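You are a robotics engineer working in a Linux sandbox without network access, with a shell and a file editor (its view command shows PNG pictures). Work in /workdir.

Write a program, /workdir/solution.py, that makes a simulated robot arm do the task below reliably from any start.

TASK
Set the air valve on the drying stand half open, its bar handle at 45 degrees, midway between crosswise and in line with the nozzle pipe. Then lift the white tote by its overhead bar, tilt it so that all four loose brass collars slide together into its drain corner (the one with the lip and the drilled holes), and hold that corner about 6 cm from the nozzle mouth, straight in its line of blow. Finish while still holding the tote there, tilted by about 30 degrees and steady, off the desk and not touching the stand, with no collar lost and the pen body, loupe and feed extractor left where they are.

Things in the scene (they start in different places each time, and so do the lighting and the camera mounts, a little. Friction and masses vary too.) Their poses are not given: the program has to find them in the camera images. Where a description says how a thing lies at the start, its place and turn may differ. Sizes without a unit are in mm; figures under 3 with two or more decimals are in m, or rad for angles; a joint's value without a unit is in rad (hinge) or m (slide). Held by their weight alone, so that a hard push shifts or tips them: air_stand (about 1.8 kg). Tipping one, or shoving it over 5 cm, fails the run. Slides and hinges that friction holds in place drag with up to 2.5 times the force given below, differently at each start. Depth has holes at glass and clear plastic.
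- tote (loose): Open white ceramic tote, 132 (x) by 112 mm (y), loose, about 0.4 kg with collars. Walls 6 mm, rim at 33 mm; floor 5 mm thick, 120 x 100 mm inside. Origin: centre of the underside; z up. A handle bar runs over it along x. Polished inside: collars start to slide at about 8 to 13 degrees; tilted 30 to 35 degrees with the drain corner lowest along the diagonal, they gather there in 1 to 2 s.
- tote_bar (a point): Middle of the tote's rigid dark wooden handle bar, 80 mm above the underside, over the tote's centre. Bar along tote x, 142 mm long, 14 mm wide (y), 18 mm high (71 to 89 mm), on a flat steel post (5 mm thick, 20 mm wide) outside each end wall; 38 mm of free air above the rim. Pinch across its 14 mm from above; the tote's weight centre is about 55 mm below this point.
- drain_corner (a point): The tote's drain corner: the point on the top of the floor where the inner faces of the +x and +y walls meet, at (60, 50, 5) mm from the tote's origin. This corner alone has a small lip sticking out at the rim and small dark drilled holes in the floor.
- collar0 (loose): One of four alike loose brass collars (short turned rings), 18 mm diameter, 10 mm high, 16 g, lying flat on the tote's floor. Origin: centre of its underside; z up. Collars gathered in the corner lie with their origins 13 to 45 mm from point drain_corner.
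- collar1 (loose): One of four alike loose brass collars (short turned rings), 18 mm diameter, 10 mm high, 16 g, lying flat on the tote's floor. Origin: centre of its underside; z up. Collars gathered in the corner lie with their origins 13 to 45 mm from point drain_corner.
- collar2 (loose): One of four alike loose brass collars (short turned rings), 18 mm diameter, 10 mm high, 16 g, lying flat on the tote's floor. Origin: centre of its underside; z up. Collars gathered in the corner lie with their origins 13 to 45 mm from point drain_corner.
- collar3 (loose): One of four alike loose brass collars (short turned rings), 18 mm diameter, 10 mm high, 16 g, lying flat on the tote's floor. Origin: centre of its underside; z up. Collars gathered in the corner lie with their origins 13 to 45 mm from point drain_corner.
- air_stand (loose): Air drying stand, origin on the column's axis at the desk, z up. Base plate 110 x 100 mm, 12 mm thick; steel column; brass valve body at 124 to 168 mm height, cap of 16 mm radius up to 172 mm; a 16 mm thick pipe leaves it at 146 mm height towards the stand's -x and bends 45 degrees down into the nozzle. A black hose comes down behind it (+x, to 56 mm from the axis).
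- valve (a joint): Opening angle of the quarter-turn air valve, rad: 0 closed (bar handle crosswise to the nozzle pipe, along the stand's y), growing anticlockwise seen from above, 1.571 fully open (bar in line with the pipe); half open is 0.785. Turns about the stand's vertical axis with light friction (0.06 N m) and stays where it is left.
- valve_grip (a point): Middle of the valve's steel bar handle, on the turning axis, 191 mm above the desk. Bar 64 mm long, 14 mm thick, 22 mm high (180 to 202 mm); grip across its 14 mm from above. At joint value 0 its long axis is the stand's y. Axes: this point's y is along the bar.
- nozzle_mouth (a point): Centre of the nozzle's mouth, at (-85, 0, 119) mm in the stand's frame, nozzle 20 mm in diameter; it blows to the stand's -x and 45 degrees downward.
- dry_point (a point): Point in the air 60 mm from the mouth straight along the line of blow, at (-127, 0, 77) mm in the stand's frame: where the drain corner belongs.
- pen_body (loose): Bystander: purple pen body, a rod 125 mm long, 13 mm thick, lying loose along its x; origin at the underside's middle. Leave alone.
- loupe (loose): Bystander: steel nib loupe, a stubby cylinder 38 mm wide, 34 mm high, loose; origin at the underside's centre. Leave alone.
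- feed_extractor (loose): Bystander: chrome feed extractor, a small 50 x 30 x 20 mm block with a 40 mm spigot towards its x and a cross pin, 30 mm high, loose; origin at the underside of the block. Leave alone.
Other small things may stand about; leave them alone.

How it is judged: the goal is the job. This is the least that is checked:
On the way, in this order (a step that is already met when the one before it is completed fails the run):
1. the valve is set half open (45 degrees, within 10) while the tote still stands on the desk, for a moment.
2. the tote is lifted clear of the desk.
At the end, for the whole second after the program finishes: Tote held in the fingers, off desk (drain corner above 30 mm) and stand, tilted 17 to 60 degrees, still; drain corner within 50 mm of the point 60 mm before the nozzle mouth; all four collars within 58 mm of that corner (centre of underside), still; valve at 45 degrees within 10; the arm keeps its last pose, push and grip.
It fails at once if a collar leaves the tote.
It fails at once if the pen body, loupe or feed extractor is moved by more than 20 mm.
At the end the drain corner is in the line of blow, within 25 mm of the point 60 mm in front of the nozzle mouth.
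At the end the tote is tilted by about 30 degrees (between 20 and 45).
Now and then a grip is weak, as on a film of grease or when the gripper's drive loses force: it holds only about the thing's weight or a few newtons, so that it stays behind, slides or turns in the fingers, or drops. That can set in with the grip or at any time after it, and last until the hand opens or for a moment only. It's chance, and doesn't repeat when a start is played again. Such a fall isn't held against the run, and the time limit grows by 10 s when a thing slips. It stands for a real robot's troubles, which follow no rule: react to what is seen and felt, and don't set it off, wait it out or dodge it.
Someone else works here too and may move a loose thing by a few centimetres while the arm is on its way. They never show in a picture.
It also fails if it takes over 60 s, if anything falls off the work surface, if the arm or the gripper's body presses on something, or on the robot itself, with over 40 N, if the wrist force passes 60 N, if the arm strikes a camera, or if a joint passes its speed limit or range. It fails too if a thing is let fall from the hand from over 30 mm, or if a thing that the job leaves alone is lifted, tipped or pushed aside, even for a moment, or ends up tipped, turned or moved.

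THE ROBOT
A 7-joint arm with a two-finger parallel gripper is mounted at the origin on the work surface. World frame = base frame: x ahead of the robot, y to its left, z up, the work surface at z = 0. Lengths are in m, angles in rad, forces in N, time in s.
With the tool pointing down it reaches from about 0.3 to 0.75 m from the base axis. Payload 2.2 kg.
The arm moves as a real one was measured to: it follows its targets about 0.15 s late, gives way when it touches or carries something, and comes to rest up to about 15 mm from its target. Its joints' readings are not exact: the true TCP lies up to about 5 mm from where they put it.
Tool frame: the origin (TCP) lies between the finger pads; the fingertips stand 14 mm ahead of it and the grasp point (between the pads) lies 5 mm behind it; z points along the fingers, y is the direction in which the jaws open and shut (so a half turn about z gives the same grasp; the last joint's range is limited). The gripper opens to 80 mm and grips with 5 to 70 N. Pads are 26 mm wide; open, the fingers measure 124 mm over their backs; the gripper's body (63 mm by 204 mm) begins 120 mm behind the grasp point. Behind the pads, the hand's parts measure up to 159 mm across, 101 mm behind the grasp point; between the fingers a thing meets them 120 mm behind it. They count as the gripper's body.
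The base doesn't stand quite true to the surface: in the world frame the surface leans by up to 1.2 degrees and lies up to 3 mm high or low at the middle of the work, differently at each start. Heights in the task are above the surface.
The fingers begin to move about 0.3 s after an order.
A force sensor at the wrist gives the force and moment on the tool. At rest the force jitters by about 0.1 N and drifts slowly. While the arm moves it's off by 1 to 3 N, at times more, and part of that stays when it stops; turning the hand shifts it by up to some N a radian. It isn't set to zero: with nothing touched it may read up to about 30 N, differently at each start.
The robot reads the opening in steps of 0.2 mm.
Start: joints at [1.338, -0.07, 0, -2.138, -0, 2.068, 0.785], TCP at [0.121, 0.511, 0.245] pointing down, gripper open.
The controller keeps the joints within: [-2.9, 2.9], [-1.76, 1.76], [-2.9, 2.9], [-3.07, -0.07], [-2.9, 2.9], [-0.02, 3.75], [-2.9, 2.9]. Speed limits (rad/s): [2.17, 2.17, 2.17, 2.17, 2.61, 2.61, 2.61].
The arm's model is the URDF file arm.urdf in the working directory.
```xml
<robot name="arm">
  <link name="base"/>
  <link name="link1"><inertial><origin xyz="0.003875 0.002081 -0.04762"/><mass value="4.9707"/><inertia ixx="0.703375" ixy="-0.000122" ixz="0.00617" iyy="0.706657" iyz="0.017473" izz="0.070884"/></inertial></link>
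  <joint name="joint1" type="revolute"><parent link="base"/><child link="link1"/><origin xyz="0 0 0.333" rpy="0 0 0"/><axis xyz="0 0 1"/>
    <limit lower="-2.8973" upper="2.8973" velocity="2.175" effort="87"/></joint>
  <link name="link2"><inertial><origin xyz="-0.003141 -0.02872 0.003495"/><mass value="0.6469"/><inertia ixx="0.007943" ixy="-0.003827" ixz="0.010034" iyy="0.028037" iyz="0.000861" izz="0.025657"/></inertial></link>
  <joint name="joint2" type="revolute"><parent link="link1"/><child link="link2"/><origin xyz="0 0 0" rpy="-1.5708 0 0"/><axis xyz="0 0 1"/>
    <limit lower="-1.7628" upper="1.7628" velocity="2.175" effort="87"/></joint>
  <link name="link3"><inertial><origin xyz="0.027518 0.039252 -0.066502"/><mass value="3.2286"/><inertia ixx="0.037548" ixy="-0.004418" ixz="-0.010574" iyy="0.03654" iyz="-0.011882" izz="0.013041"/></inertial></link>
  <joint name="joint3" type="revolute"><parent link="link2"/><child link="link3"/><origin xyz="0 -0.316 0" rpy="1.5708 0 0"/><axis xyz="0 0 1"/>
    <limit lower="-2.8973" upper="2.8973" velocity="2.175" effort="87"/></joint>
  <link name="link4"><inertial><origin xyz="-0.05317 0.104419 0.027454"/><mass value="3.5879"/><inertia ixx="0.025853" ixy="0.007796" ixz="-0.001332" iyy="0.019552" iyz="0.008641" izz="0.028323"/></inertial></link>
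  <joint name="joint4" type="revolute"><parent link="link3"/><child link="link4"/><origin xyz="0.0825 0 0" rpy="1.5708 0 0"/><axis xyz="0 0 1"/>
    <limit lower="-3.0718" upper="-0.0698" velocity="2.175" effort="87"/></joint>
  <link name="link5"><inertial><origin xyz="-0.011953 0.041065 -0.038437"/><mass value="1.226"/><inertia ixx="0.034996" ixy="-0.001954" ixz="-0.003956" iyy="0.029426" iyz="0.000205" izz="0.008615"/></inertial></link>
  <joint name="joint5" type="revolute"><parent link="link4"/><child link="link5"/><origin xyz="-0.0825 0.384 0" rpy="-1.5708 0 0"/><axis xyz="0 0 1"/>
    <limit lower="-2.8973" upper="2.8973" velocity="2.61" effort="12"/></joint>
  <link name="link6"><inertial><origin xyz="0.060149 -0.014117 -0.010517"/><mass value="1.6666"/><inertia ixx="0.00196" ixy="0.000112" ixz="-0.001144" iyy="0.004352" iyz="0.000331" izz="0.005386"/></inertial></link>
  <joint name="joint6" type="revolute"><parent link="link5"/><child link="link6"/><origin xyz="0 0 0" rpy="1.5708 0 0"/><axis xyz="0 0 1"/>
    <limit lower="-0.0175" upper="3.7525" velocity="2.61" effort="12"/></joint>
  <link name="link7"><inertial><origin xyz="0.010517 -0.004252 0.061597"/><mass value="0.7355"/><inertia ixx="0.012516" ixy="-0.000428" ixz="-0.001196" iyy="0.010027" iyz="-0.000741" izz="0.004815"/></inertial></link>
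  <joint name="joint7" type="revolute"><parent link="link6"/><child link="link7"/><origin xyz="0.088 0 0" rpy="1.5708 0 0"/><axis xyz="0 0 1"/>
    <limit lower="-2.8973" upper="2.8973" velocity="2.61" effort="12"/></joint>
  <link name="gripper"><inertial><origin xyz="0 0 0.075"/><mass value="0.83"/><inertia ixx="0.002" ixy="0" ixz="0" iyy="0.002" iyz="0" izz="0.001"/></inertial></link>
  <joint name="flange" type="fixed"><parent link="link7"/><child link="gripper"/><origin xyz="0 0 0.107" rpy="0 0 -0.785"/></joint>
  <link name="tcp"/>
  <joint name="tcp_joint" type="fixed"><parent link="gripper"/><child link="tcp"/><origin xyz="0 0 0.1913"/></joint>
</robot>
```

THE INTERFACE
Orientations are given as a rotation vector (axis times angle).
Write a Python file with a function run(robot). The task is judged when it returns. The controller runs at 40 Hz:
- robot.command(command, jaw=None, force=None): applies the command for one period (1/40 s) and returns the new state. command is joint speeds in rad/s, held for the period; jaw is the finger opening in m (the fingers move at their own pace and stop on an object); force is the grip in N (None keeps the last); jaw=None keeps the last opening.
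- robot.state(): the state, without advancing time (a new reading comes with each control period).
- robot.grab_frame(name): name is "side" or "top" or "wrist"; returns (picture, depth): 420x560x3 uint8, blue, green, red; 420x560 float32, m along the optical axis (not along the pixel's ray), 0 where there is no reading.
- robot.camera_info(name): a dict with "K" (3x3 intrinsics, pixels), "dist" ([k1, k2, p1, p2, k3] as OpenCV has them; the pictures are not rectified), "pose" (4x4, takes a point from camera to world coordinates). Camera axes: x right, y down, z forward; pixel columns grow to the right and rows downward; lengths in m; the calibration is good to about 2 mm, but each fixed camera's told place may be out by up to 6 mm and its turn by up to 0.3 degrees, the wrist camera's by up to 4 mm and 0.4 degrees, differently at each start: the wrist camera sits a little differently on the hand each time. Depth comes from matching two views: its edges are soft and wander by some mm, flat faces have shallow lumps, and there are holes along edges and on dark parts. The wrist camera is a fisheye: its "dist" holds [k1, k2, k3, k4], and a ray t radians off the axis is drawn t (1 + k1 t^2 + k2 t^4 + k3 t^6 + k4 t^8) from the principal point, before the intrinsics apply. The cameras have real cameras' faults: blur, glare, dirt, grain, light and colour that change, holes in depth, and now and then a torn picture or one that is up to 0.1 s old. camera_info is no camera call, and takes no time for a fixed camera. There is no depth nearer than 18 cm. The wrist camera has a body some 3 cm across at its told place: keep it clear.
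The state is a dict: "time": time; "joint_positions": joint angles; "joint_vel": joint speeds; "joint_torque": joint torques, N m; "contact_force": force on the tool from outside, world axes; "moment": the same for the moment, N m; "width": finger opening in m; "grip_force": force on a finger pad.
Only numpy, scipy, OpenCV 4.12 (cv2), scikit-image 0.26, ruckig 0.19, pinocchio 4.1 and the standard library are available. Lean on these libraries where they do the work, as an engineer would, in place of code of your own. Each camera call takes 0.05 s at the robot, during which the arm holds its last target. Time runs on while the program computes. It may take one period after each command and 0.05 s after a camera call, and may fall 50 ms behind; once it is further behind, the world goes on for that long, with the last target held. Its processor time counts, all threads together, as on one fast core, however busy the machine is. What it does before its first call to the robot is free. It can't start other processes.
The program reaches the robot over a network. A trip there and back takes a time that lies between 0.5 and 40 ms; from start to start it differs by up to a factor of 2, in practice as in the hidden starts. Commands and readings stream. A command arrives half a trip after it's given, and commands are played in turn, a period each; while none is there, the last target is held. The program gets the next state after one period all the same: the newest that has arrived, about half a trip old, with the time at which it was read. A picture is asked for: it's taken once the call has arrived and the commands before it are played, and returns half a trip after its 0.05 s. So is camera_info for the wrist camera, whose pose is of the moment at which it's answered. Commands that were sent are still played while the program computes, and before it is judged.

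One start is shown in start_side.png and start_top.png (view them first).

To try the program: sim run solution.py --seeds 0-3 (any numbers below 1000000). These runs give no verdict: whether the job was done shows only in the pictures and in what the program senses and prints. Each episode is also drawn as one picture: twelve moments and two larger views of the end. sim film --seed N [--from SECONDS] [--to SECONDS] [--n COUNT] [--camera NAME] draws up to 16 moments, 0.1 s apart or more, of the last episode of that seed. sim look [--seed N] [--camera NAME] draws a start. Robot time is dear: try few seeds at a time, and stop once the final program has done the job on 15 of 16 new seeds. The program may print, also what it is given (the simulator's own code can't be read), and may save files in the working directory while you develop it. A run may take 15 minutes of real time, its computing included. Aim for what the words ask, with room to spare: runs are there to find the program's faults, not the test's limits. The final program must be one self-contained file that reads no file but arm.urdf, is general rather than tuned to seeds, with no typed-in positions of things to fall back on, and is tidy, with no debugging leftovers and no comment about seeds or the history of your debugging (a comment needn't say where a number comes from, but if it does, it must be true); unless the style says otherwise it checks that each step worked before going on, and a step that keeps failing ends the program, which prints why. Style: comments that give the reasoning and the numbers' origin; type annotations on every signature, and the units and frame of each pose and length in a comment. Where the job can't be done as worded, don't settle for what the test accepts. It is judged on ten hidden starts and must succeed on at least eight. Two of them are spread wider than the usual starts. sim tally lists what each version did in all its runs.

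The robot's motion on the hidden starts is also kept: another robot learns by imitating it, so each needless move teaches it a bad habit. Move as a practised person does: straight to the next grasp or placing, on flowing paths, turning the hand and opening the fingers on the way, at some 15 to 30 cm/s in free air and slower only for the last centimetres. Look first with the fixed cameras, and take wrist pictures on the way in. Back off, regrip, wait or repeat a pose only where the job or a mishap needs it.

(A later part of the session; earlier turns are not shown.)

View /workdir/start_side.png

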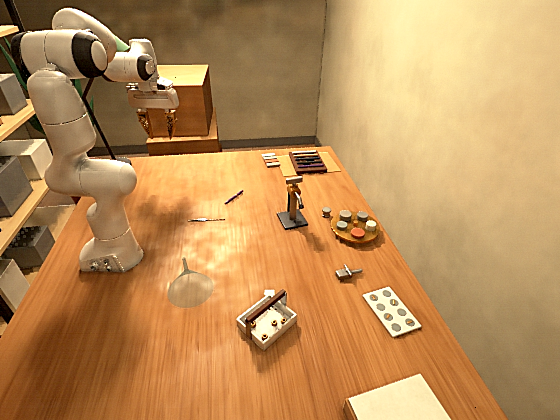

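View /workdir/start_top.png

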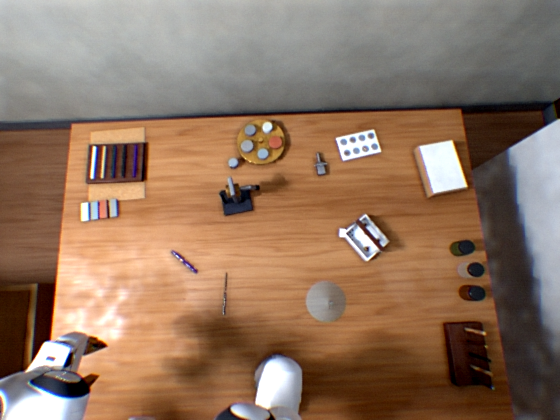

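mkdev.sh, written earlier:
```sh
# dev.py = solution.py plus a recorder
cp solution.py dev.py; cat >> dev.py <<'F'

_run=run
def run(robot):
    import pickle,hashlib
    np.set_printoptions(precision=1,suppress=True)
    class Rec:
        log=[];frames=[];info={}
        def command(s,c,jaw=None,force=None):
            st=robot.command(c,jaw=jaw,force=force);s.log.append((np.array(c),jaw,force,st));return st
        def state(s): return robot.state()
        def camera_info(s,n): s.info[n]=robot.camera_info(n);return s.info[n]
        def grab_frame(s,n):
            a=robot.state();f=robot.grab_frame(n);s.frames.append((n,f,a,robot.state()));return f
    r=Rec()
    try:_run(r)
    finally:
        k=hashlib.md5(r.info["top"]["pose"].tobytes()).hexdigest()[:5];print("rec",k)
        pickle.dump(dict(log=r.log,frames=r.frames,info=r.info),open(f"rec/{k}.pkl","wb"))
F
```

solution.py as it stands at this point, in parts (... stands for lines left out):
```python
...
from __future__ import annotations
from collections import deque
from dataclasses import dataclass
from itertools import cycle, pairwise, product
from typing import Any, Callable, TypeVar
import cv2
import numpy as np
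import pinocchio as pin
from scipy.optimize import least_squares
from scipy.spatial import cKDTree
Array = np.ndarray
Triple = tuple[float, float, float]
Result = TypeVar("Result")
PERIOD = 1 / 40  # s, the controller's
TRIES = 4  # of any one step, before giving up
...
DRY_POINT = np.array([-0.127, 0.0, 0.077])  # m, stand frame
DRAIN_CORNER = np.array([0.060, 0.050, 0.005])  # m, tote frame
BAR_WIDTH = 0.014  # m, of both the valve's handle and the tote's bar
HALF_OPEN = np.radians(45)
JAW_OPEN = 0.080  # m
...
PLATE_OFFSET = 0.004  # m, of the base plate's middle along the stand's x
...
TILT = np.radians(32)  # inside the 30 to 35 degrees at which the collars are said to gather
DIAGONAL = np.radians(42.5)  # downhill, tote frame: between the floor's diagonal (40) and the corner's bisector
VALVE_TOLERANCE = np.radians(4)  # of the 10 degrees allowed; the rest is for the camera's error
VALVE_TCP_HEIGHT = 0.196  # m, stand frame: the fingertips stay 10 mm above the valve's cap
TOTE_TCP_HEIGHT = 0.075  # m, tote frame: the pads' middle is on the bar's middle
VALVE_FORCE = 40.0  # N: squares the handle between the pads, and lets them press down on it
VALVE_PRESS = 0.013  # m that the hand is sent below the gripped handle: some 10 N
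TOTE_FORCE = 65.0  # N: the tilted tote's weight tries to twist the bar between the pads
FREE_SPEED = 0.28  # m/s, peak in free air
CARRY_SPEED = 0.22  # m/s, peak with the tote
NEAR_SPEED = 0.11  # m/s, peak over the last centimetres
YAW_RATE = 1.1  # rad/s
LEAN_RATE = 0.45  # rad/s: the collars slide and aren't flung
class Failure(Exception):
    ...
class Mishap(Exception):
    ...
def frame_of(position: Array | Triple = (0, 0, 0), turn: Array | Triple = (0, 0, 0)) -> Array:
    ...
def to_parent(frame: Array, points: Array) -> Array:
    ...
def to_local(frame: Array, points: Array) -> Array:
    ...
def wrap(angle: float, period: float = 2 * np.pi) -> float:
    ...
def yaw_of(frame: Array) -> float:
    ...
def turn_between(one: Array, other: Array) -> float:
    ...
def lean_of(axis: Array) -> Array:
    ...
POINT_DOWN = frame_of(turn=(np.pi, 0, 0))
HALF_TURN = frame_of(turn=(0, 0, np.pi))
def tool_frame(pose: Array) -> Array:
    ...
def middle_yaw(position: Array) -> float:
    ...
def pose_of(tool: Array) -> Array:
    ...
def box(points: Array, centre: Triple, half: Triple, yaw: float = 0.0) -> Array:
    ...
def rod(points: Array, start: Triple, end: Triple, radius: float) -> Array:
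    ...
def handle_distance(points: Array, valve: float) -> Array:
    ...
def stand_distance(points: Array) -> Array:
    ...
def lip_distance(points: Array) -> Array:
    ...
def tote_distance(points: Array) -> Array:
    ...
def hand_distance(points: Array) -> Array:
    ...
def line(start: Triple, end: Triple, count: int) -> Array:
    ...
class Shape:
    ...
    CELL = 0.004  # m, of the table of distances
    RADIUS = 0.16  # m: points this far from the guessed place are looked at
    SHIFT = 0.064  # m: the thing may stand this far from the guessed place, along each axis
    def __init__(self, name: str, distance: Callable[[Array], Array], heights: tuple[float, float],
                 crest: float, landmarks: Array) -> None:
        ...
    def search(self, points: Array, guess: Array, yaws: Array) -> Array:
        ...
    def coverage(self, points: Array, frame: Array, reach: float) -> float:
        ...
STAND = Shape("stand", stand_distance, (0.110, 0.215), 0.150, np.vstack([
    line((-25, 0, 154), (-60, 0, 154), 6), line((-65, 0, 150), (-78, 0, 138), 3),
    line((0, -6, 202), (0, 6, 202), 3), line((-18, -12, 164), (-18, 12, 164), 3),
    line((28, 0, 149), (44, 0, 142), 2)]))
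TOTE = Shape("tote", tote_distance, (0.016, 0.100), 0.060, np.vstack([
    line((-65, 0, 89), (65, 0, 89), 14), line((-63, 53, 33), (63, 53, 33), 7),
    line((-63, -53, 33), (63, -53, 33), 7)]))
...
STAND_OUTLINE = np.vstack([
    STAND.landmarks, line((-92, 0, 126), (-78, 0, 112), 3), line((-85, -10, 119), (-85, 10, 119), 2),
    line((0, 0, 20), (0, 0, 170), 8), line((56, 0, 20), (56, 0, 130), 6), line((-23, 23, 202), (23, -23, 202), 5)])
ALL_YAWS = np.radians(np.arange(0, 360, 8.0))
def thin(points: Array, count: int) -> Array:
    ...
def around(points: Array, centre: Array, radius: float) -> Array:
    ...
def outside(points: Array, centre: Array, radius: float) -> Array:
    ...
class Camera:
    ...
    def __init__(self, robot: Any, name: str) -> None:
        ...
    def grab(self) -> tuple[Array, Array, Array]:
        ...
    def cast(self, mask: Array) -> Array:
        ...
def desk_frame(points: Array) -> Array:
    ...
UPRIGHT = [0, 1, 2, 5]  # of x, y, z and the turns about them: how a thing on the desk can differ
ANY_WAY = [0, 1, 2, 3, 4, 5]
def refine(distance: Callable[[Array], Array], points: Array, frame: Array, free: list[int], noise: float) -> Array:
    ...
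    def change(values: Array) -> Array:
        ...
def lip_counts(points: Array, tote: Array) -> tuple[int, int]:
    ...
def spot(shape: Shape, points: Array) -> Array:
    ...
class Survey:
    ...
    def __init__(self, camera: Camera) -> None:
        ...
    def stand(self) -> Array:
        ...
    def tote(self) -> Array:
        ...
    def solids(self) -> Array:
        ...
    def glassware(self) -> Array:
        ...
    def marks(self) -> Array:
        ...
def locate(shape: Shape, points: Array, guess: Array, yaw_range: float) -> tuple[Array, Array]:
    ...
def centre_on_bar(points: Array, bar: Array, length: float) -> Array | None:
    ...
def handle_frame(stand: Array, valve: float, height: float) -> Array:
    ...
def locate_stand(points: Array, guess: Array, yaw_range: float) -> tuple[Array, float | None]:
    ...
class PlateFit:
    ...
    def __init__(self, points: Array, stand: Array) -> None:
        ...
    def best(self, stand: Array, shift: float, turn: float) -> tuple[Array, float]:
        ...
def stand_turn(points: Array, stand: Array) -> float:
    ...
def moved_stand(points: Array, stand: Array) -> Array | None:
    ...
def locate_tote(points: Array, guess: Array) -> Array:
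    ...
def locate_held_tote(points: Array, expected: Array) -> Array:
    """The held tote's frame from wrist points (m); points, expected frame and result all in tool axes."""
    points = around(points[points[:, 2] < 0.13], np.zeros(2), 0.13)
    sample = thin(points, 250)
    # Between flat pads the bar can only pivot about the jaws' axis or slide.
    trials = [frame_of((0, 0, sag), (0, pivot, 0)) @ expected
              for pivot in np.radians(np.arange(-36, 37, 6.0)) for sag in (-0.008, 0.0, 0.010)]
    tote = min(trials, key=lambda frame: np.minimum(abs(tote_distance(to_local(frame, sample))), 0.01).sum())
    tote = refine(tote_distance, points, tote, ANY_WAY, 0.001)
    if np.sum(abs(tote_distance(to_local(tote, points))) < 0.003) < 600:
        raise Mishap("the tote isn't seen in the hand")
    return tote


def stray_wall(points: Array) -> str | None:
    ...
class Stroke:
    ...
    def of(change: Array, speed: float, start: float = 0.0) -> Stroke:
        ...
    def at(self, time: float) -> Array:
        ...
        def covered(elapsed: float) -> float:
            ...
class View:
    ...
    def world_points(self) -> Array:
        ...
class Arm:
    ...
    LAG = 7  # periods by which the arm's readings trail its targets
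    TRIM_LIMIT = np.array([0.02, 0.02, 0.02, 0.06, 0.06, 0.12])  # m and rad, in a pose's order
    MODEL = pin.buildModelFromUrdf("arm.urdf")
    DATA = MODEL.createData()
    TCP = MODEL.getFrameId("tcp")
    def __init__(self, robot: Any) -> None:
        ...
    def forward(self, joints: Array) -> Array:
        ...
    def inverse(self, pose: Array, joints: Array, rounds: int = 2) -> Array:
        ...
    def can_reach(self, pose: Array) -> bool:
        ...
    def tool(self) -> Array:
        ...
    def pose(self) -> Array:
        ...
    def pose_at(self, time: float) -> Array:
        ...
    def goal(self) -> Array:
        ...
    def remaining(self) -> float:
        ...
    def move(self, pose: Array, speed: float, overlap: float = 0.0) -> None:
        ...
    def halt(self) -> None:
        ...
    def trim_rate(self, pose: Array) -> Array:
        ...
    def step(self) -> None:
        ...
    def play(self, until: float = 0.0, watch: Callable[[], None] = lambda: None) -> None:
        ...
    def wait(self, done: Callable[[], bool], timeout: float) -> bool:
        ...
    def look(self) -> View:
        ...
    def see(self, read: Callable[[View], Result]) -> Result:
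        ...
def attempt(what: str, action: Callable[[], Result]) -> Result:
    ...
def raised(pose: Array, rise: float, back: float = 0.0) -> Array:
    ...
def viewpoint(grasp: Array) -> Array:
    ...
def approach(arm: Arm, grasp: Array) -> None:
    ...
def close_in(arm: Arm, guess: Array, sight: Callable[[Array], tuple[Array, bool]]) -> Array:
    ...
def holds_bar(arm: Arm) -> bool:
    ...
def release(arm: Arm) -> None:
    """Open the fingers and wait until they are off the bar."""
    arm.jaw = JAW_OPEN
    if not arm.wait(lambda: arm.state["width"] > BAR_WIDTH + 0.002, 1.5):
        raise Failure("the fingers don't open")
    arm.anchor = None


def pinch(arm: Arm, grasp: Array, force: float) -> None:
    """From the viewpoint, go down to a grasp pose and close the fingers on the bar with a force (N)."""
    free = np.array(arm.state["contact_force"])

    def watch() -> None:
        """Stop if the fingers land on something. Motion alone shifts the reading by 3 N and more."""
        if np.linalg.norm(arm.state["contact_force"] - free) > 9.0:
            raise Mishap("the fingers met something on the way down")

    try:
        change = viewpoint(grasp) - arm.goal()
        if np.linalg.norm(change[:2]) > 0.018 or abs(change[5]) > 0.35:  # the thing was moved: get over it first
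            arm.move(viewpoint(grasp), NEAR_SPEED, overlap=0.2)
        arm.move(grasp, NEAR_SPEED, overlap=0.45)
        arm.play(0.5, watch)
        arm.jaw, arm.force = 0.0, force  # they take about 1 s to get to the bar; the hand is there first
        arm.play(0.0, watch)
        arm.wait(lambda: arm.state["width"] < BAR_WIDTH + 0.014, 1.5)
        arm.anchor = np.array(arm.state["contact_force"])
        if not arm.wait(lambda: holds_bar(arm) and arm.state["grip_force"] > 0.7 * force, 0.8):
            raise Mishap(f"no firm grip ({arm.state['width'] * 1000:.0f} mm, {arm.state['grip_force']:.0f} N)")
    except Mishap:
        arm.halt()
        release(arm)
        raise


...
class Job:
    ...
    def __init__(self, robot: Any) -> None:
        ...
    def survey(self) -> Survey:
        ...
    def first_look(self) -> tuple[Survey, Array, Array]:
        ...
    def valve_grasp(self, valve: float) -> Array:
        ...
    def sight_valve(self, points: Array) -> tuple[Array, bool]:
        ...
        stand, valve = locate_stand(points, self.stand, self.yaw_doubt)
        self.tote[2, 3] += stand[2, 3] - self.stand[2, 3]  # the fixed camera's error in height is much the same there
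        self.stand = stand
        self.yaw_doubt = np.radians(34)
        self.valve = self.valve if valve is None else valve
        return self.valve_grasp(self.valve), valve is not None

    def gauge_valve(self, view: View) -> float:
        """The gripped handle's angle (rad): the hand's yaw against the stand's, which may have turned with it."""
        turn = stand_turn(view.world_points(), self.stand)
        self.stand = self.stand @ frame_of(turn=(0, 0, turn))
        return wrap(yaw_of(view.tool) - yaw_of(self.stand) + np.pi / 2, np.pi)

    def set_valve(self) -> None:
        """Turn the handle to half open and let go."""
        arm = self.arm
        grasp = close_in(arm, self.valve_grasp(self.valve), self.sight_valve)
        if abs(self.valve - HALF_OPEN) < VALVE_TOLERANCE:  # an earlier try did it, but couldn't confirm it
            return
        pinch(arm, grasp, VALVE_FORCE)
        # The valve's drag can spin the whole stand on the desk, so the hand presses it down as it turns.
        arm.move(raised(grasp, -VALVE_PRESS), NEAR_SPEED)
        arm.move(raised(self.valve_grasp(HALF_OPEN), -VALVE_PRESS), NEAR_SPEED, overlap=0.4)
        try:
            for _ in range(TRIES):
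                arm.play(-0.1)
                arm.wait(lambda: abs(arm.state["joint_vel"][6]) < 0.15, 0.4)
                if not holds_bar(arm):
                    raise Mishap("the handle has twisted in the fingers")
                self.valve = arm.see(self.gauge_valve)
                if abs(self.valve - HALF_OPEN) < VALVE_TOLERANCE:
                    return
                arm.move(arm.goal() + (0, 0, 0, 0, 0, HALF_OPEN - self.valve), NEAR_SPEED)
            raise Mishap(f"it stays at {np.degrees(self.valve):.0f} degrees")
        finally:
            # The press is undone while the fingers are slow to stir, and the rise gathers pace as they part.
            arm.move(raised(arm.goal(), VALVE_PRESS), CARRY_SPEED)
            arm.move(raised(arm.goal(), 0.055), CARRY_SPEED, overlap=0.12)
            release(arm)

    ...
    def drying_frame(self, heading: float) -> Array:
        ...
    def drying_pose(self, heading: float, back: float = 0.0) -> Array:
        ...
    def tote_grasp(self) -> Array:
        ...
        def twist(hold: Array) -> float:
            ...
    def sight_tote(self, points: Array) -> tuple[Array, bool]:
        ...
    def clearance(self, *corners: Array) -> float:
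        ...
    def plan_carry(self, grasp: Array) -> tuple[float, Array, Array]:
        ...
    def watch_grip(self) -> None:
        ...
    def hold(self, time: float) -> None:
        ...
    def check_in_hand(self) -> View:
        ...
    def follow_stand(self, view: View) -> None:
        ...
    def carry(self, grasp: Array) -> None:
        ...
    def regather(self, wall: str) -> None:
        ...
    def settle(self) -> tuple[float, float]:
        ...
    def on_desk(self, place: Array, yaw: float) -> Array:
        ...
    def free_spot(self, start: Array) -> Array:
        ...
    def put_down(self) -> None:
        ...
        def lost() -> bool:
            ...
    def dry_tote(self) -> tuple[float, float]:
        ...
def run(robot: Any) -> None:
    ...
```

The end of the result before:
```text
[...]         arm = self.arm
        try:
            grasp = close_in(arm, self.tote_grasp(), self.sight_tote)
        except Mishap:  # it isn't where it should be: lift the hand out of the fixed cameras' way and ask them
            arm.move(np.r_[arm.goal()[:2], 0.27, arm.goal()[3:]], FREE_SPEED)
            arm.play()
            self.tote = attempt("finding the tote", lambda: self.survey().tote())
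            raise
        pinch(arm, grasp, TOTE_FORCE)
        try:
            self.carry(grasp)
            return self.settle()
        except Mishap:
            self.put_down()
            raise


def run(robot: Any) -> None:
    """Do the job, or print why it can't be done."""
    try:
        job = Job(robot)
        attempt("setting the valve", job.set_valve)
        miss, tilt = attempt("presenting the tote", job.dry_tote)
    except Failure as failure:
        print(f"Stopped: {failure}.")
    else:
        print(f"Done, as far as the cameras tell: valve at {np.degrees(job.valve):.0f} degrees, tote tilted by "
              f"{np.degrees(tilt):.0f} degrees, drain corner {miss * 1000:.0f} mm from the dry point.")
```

```bash
cd /workdir && cp solution.py v_before_recheck.py && cat ed.py mkdev.sh && sed -n 1,40p t5.py && cat > e_late.py <<'EOF'
exec(open("ed.py").read())
rep('''def pinch(arm: Arm, grasp: Array, force: float) -> None:
    """From the viewpoint, go down to a grasp pose and close the fingers on the bar with a force (N)."""
''','''def pinch(arm: Arm, grasp: Array, force: float, recheck: Callable[[View], None] | None = None) -> None:
    """From the viewpoint, go down to a grasp pose and close the fingers on the bar with a force (N).

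    If given, recheck gets a picture taken as the fingertips pass the bar's top, and may raise a Mishap.
    """
''')
rep('''        arm.play(0.5, watch)
        arm.jaw, arm.force = 0.0, force  # they take about 1 s to get to the bar; the hand is there first
''','''        if recheck is None:
            arm.play(0.5, watch)  # the fingers take about 1 s to get to the bar; the hand is there first
        else:
            arm.play(0.15, watch)
            recheck(arm.look())
        arm.jaw, arm.force = 0.0, force
''')
rep('''    def gauge_valve(self''','''    def recheck_stand(self, view: View) -> None:
        """Raise a Mishap if the stand was moved during the last centimetres: a closing finger would rock it."""
        moved = moved_stand(view.world_points(), self.stand)
        if moved is not None:
            self.stand = moved
            raise Mishap("the stand was moved as the hand came down")

    def gauge_valve(self''')
rep("pinch(arm, grasp, VALVE_FORCE)","pinch(arm, grasp, VALVE_FORCE, self.recheck_stand)")
rep('''    # Between flat pads the bar can only pivot about the jaws' axis or slide.
    trials = [frame_of((0, 0, sag), (0, pivot, 0)) @ expected
              for pivot in np.radians(np.arange(-36, 37, 6.0)) for sag in (-0.008, 0.0, 0.010)]
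    tote = min(trials, key=lambda frame: np.minimum(abs(tote_distance(to_local(frame, sample))), 0.01).sum())
''','''
    def misfit(frame: Array) -> float:
        """Sum of the sample's capped distances (m) from a tote at this frame (tool axes)."""
        return float(np.minimum(abs(tote_distance(to_local(frame, sample))), 0.01).sum())

    # Between flat pads the bar can only pivot about the jaws' axis, sag, or be held off its middle.
    tote = min((frame_of((0, 0, sag), (0, pivot, 0)) @ expected
                for pivot in np.radians(np.arange(-36, 37, 6.0)) for sag in (-0.008, 0.0, 0.010)), key=misfit)
    tote = min((tote @ frame_of((along, 0, 0)) for along in np.linspace(-0.04, 0.04, 9)), key=misfit)
''')
save()
EOF
python e_late.py && diff v_before_recheck.py solution.py | head -80; ls -t rec | head -20
```

```text
s=open("solution.py").read()
def rep(a,b):
    global s
    assert s.count(a)==1,(s.count(a),a);s=s.replace(a,b)
def between(a,b,new):
    global s
    i=s.index(a);j=s.index(b,i) if b else len(s);s=s[:i]+new+s[j:]
def save(): open("solution.py","w").write(s)
# dev.py = solution.py plus a recorder
cp solution.py dev.py; cat >> dev.py <<'F'

_run=run
def run(robot):
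    import pickle,hashlib
    np.set_printoptions(precision=1,suppress=True)
    class Rec:
        log=[];frames=[];info={}
        def command(s,c,jaw=None,force=None):
            st=robot.command(c,jaw=jaw,force=force);s.log.append((np.array(c),jaw,force,st));return st
        def state(s): return robot.state()
        def camera_info(s,n): s.info[n]=robot.camera_info(n);return s.info[n]
        def grab_frame(s,n):
            a=robot.state();f=robot.grab_frame(n);s.frames.append((n,f,a,robot.state()));return f
    r=Rec()
    try:_run(r)
    finally:
        k=hashlib.md5(r.info["top"]["pose"].tobytes()).hexdigest()[:5];print("rec",k)
        pickle.dump(dict(log=r.log,frames=r.frames,info=r.info),open(f"rec/{k}.pkl","wb"))
F
import pickle,numpy as np,solution as S,sys,cv2,time
from probe import fk
np.set_printoptions(precision=1,suppress=True)
class R:
    def __init__(s,d): s.d=d;s.f=d["frames"][0][1]
    def camera_info(s,n): return s.d["info"][n]
    def grab_frame(s,n): return s.f
    def state(s): return s.d["log"][0][3]
ims=[]
for k in sys.argv[1:]:
    d=pickle.load(open(f"rec/{k}.pkl","rb"));r=R(d);t=time.process_time();j=S.Job(r);arm=j.arm;print(k,time.process_time()-t)
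    def W(f):
        r.f=f[1];pic,_,P=arm.camera.grab();return S.View(pic,S.to_parent(arm.mount,P),fk(.7*f[2]["joint_positions"]+.3*f[3]["joint_positions"]))
    im=j.scene.picture.copy()
    from lib import proj
    for X,c in((j.scene.marks(),(0,255,0)),(j.clutter,(255,0,0))):
        X=X[(np.hypot(X[:,0],X[:,1])<.9)]
        for u,v in proj(X,d["info"]["top"]).astype(int):
            if 0<=u<560 and 0<=v<420: im[v,u]=c
    ims.append(im)
    for f in d["frames"][1:]:
        v=W(f)
        if abs(v.tool[2,2])>.98 and v.tool[2,3]>.2:j.stand,va=S.locate_stand(v.world_points(),j.stand);print("  st",j.stand[:3,3]*1e3,np.degrees(S.yaw_of(j.stand)),va and np.degrees(va))
    g=j.tote_grasp();t=time.process_time();j.plan_carry(g);print(time.process_time()-t)
    v=W(d["frames"][-4]);P=v.world_points()
    for sh in((0,0),(.025,0),(-.025,0),(0,.025),(0,-.025)):
        g=j.stand@S.frame_of((*sh,0));t=time.process_time();F=S.follow_stand(P,g);print("   ",sh,(F-j.stand)[:2,3]*1e3,time.process_time()-t)
    v=W(d["frames"][-1]);h=S.locate_held_tote(v.points,j.gripped);print(S.collar_file(v.picture,np.linalg.inv(arm.mount)@h,arm.camera.info))
cv2.imwrite("pics/a.png",np.vstack([np.hstack(ims[:2]),np.hstack(ims[2:4])]))
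550,553c550,558
<     # Between flat pads the bar can only pivot about the jaws' axis or slide.
<     trials = [frame_of((0, 0, sag), (0, pivot, 0)) @ expected
<               for pivot in np.radians(np.arange(-36, 37, 6.0)) for sag in (-0.008, 0.0, 0.010)]
<     tote = min(trials, key=lambda frame: np.minimum(abs(tote_distance(to_local(frame, sample))), 0.01).sum())
---
> 
>     def misfit(frame: Array) -> float:
>         """Sum of the sample's capped distances (m) from a tote at this frame (tool axes)."""
>         return float(np.minimum(abs(tote_distance(to_local(frame, sample))), 0.01).sum())
> 
>     # Between flat pads the bar can only pivot about the jaws' axis, sag, or be held off its middle.
>     tote = min((frame_of((0, 0, sag), (0, pivot, 0)) @ expected
>                 for pivot in np.radians(np.arange(-36, 37, 6.0)) for sag in (-0.008, 0.0, 0.010)), key=misfit)
>     tote = min((tote @ frame_of((along, 0, 0)) for along in np.linspace(-0.04, 0.04, 9)), key=misfit)
827,828c832,836
< def pinch(arm: Arm, grasp: Array, force: float) -> None:
<     """From the viewpoint, go down to a grasp pose and close the fingers on the bar with a force (N)."""
---
> def pinch(arm: Arm, grasp: Array, force: float, recheck: Callable[[View], None] | None = None) -> None:
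>     """From the viewpoint, go down to a grasp pose and close the fingers on the bar with a force (N).
> 
>     If given, recheck gets a picture taken as the fingertips pass the bar's top, and may raise a Mishap.
>     """
841,842c849,854
<         arm.play(0.5, watch)
<         arm.jaw, arm.force = 0.0, force  # they take about 1 s to get to the bar; the hand is there first
---
>         if recheck is None:
>             arm.play(0.5, watch)  # the fingers take about 1 s to get to the bar; the hand is there first
>         else:
>             arm.play(0.15, watch)
>             recheck(arm.look())
>         arm.jaw, arm.force = 0.0, force
902a915,921
>     def recheck_stand(self, view: View) -> None:
>         """Raise a Mishap if the stand was moved during the last centimetres: a closing finger would rock it."""
>         moved = moved_stand(view.world_points(), self.stand)
>         if moved is not None:
>             self.stand = moved
>             raise Mishap("the stand was moved as the hand came down")
> 
915c934
<         pinch(arm, grasp, VALVE_FORCE)
---
>         pinch(arm, grasp, VALVE_FORCE, self.recheck_stand)
4226c.pkl
60b62.pkl
728c6.pkl
eeab3.pkl
d4668.pkl
75e9c.pkl
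0ada3.pkl
01c90.pkl
9417f.pkl
78007.pkl
27a28.pkl
7ca07.pkl
39e71.pkl
6f846.pkl
99eae.pkl
e265f.pkl
```

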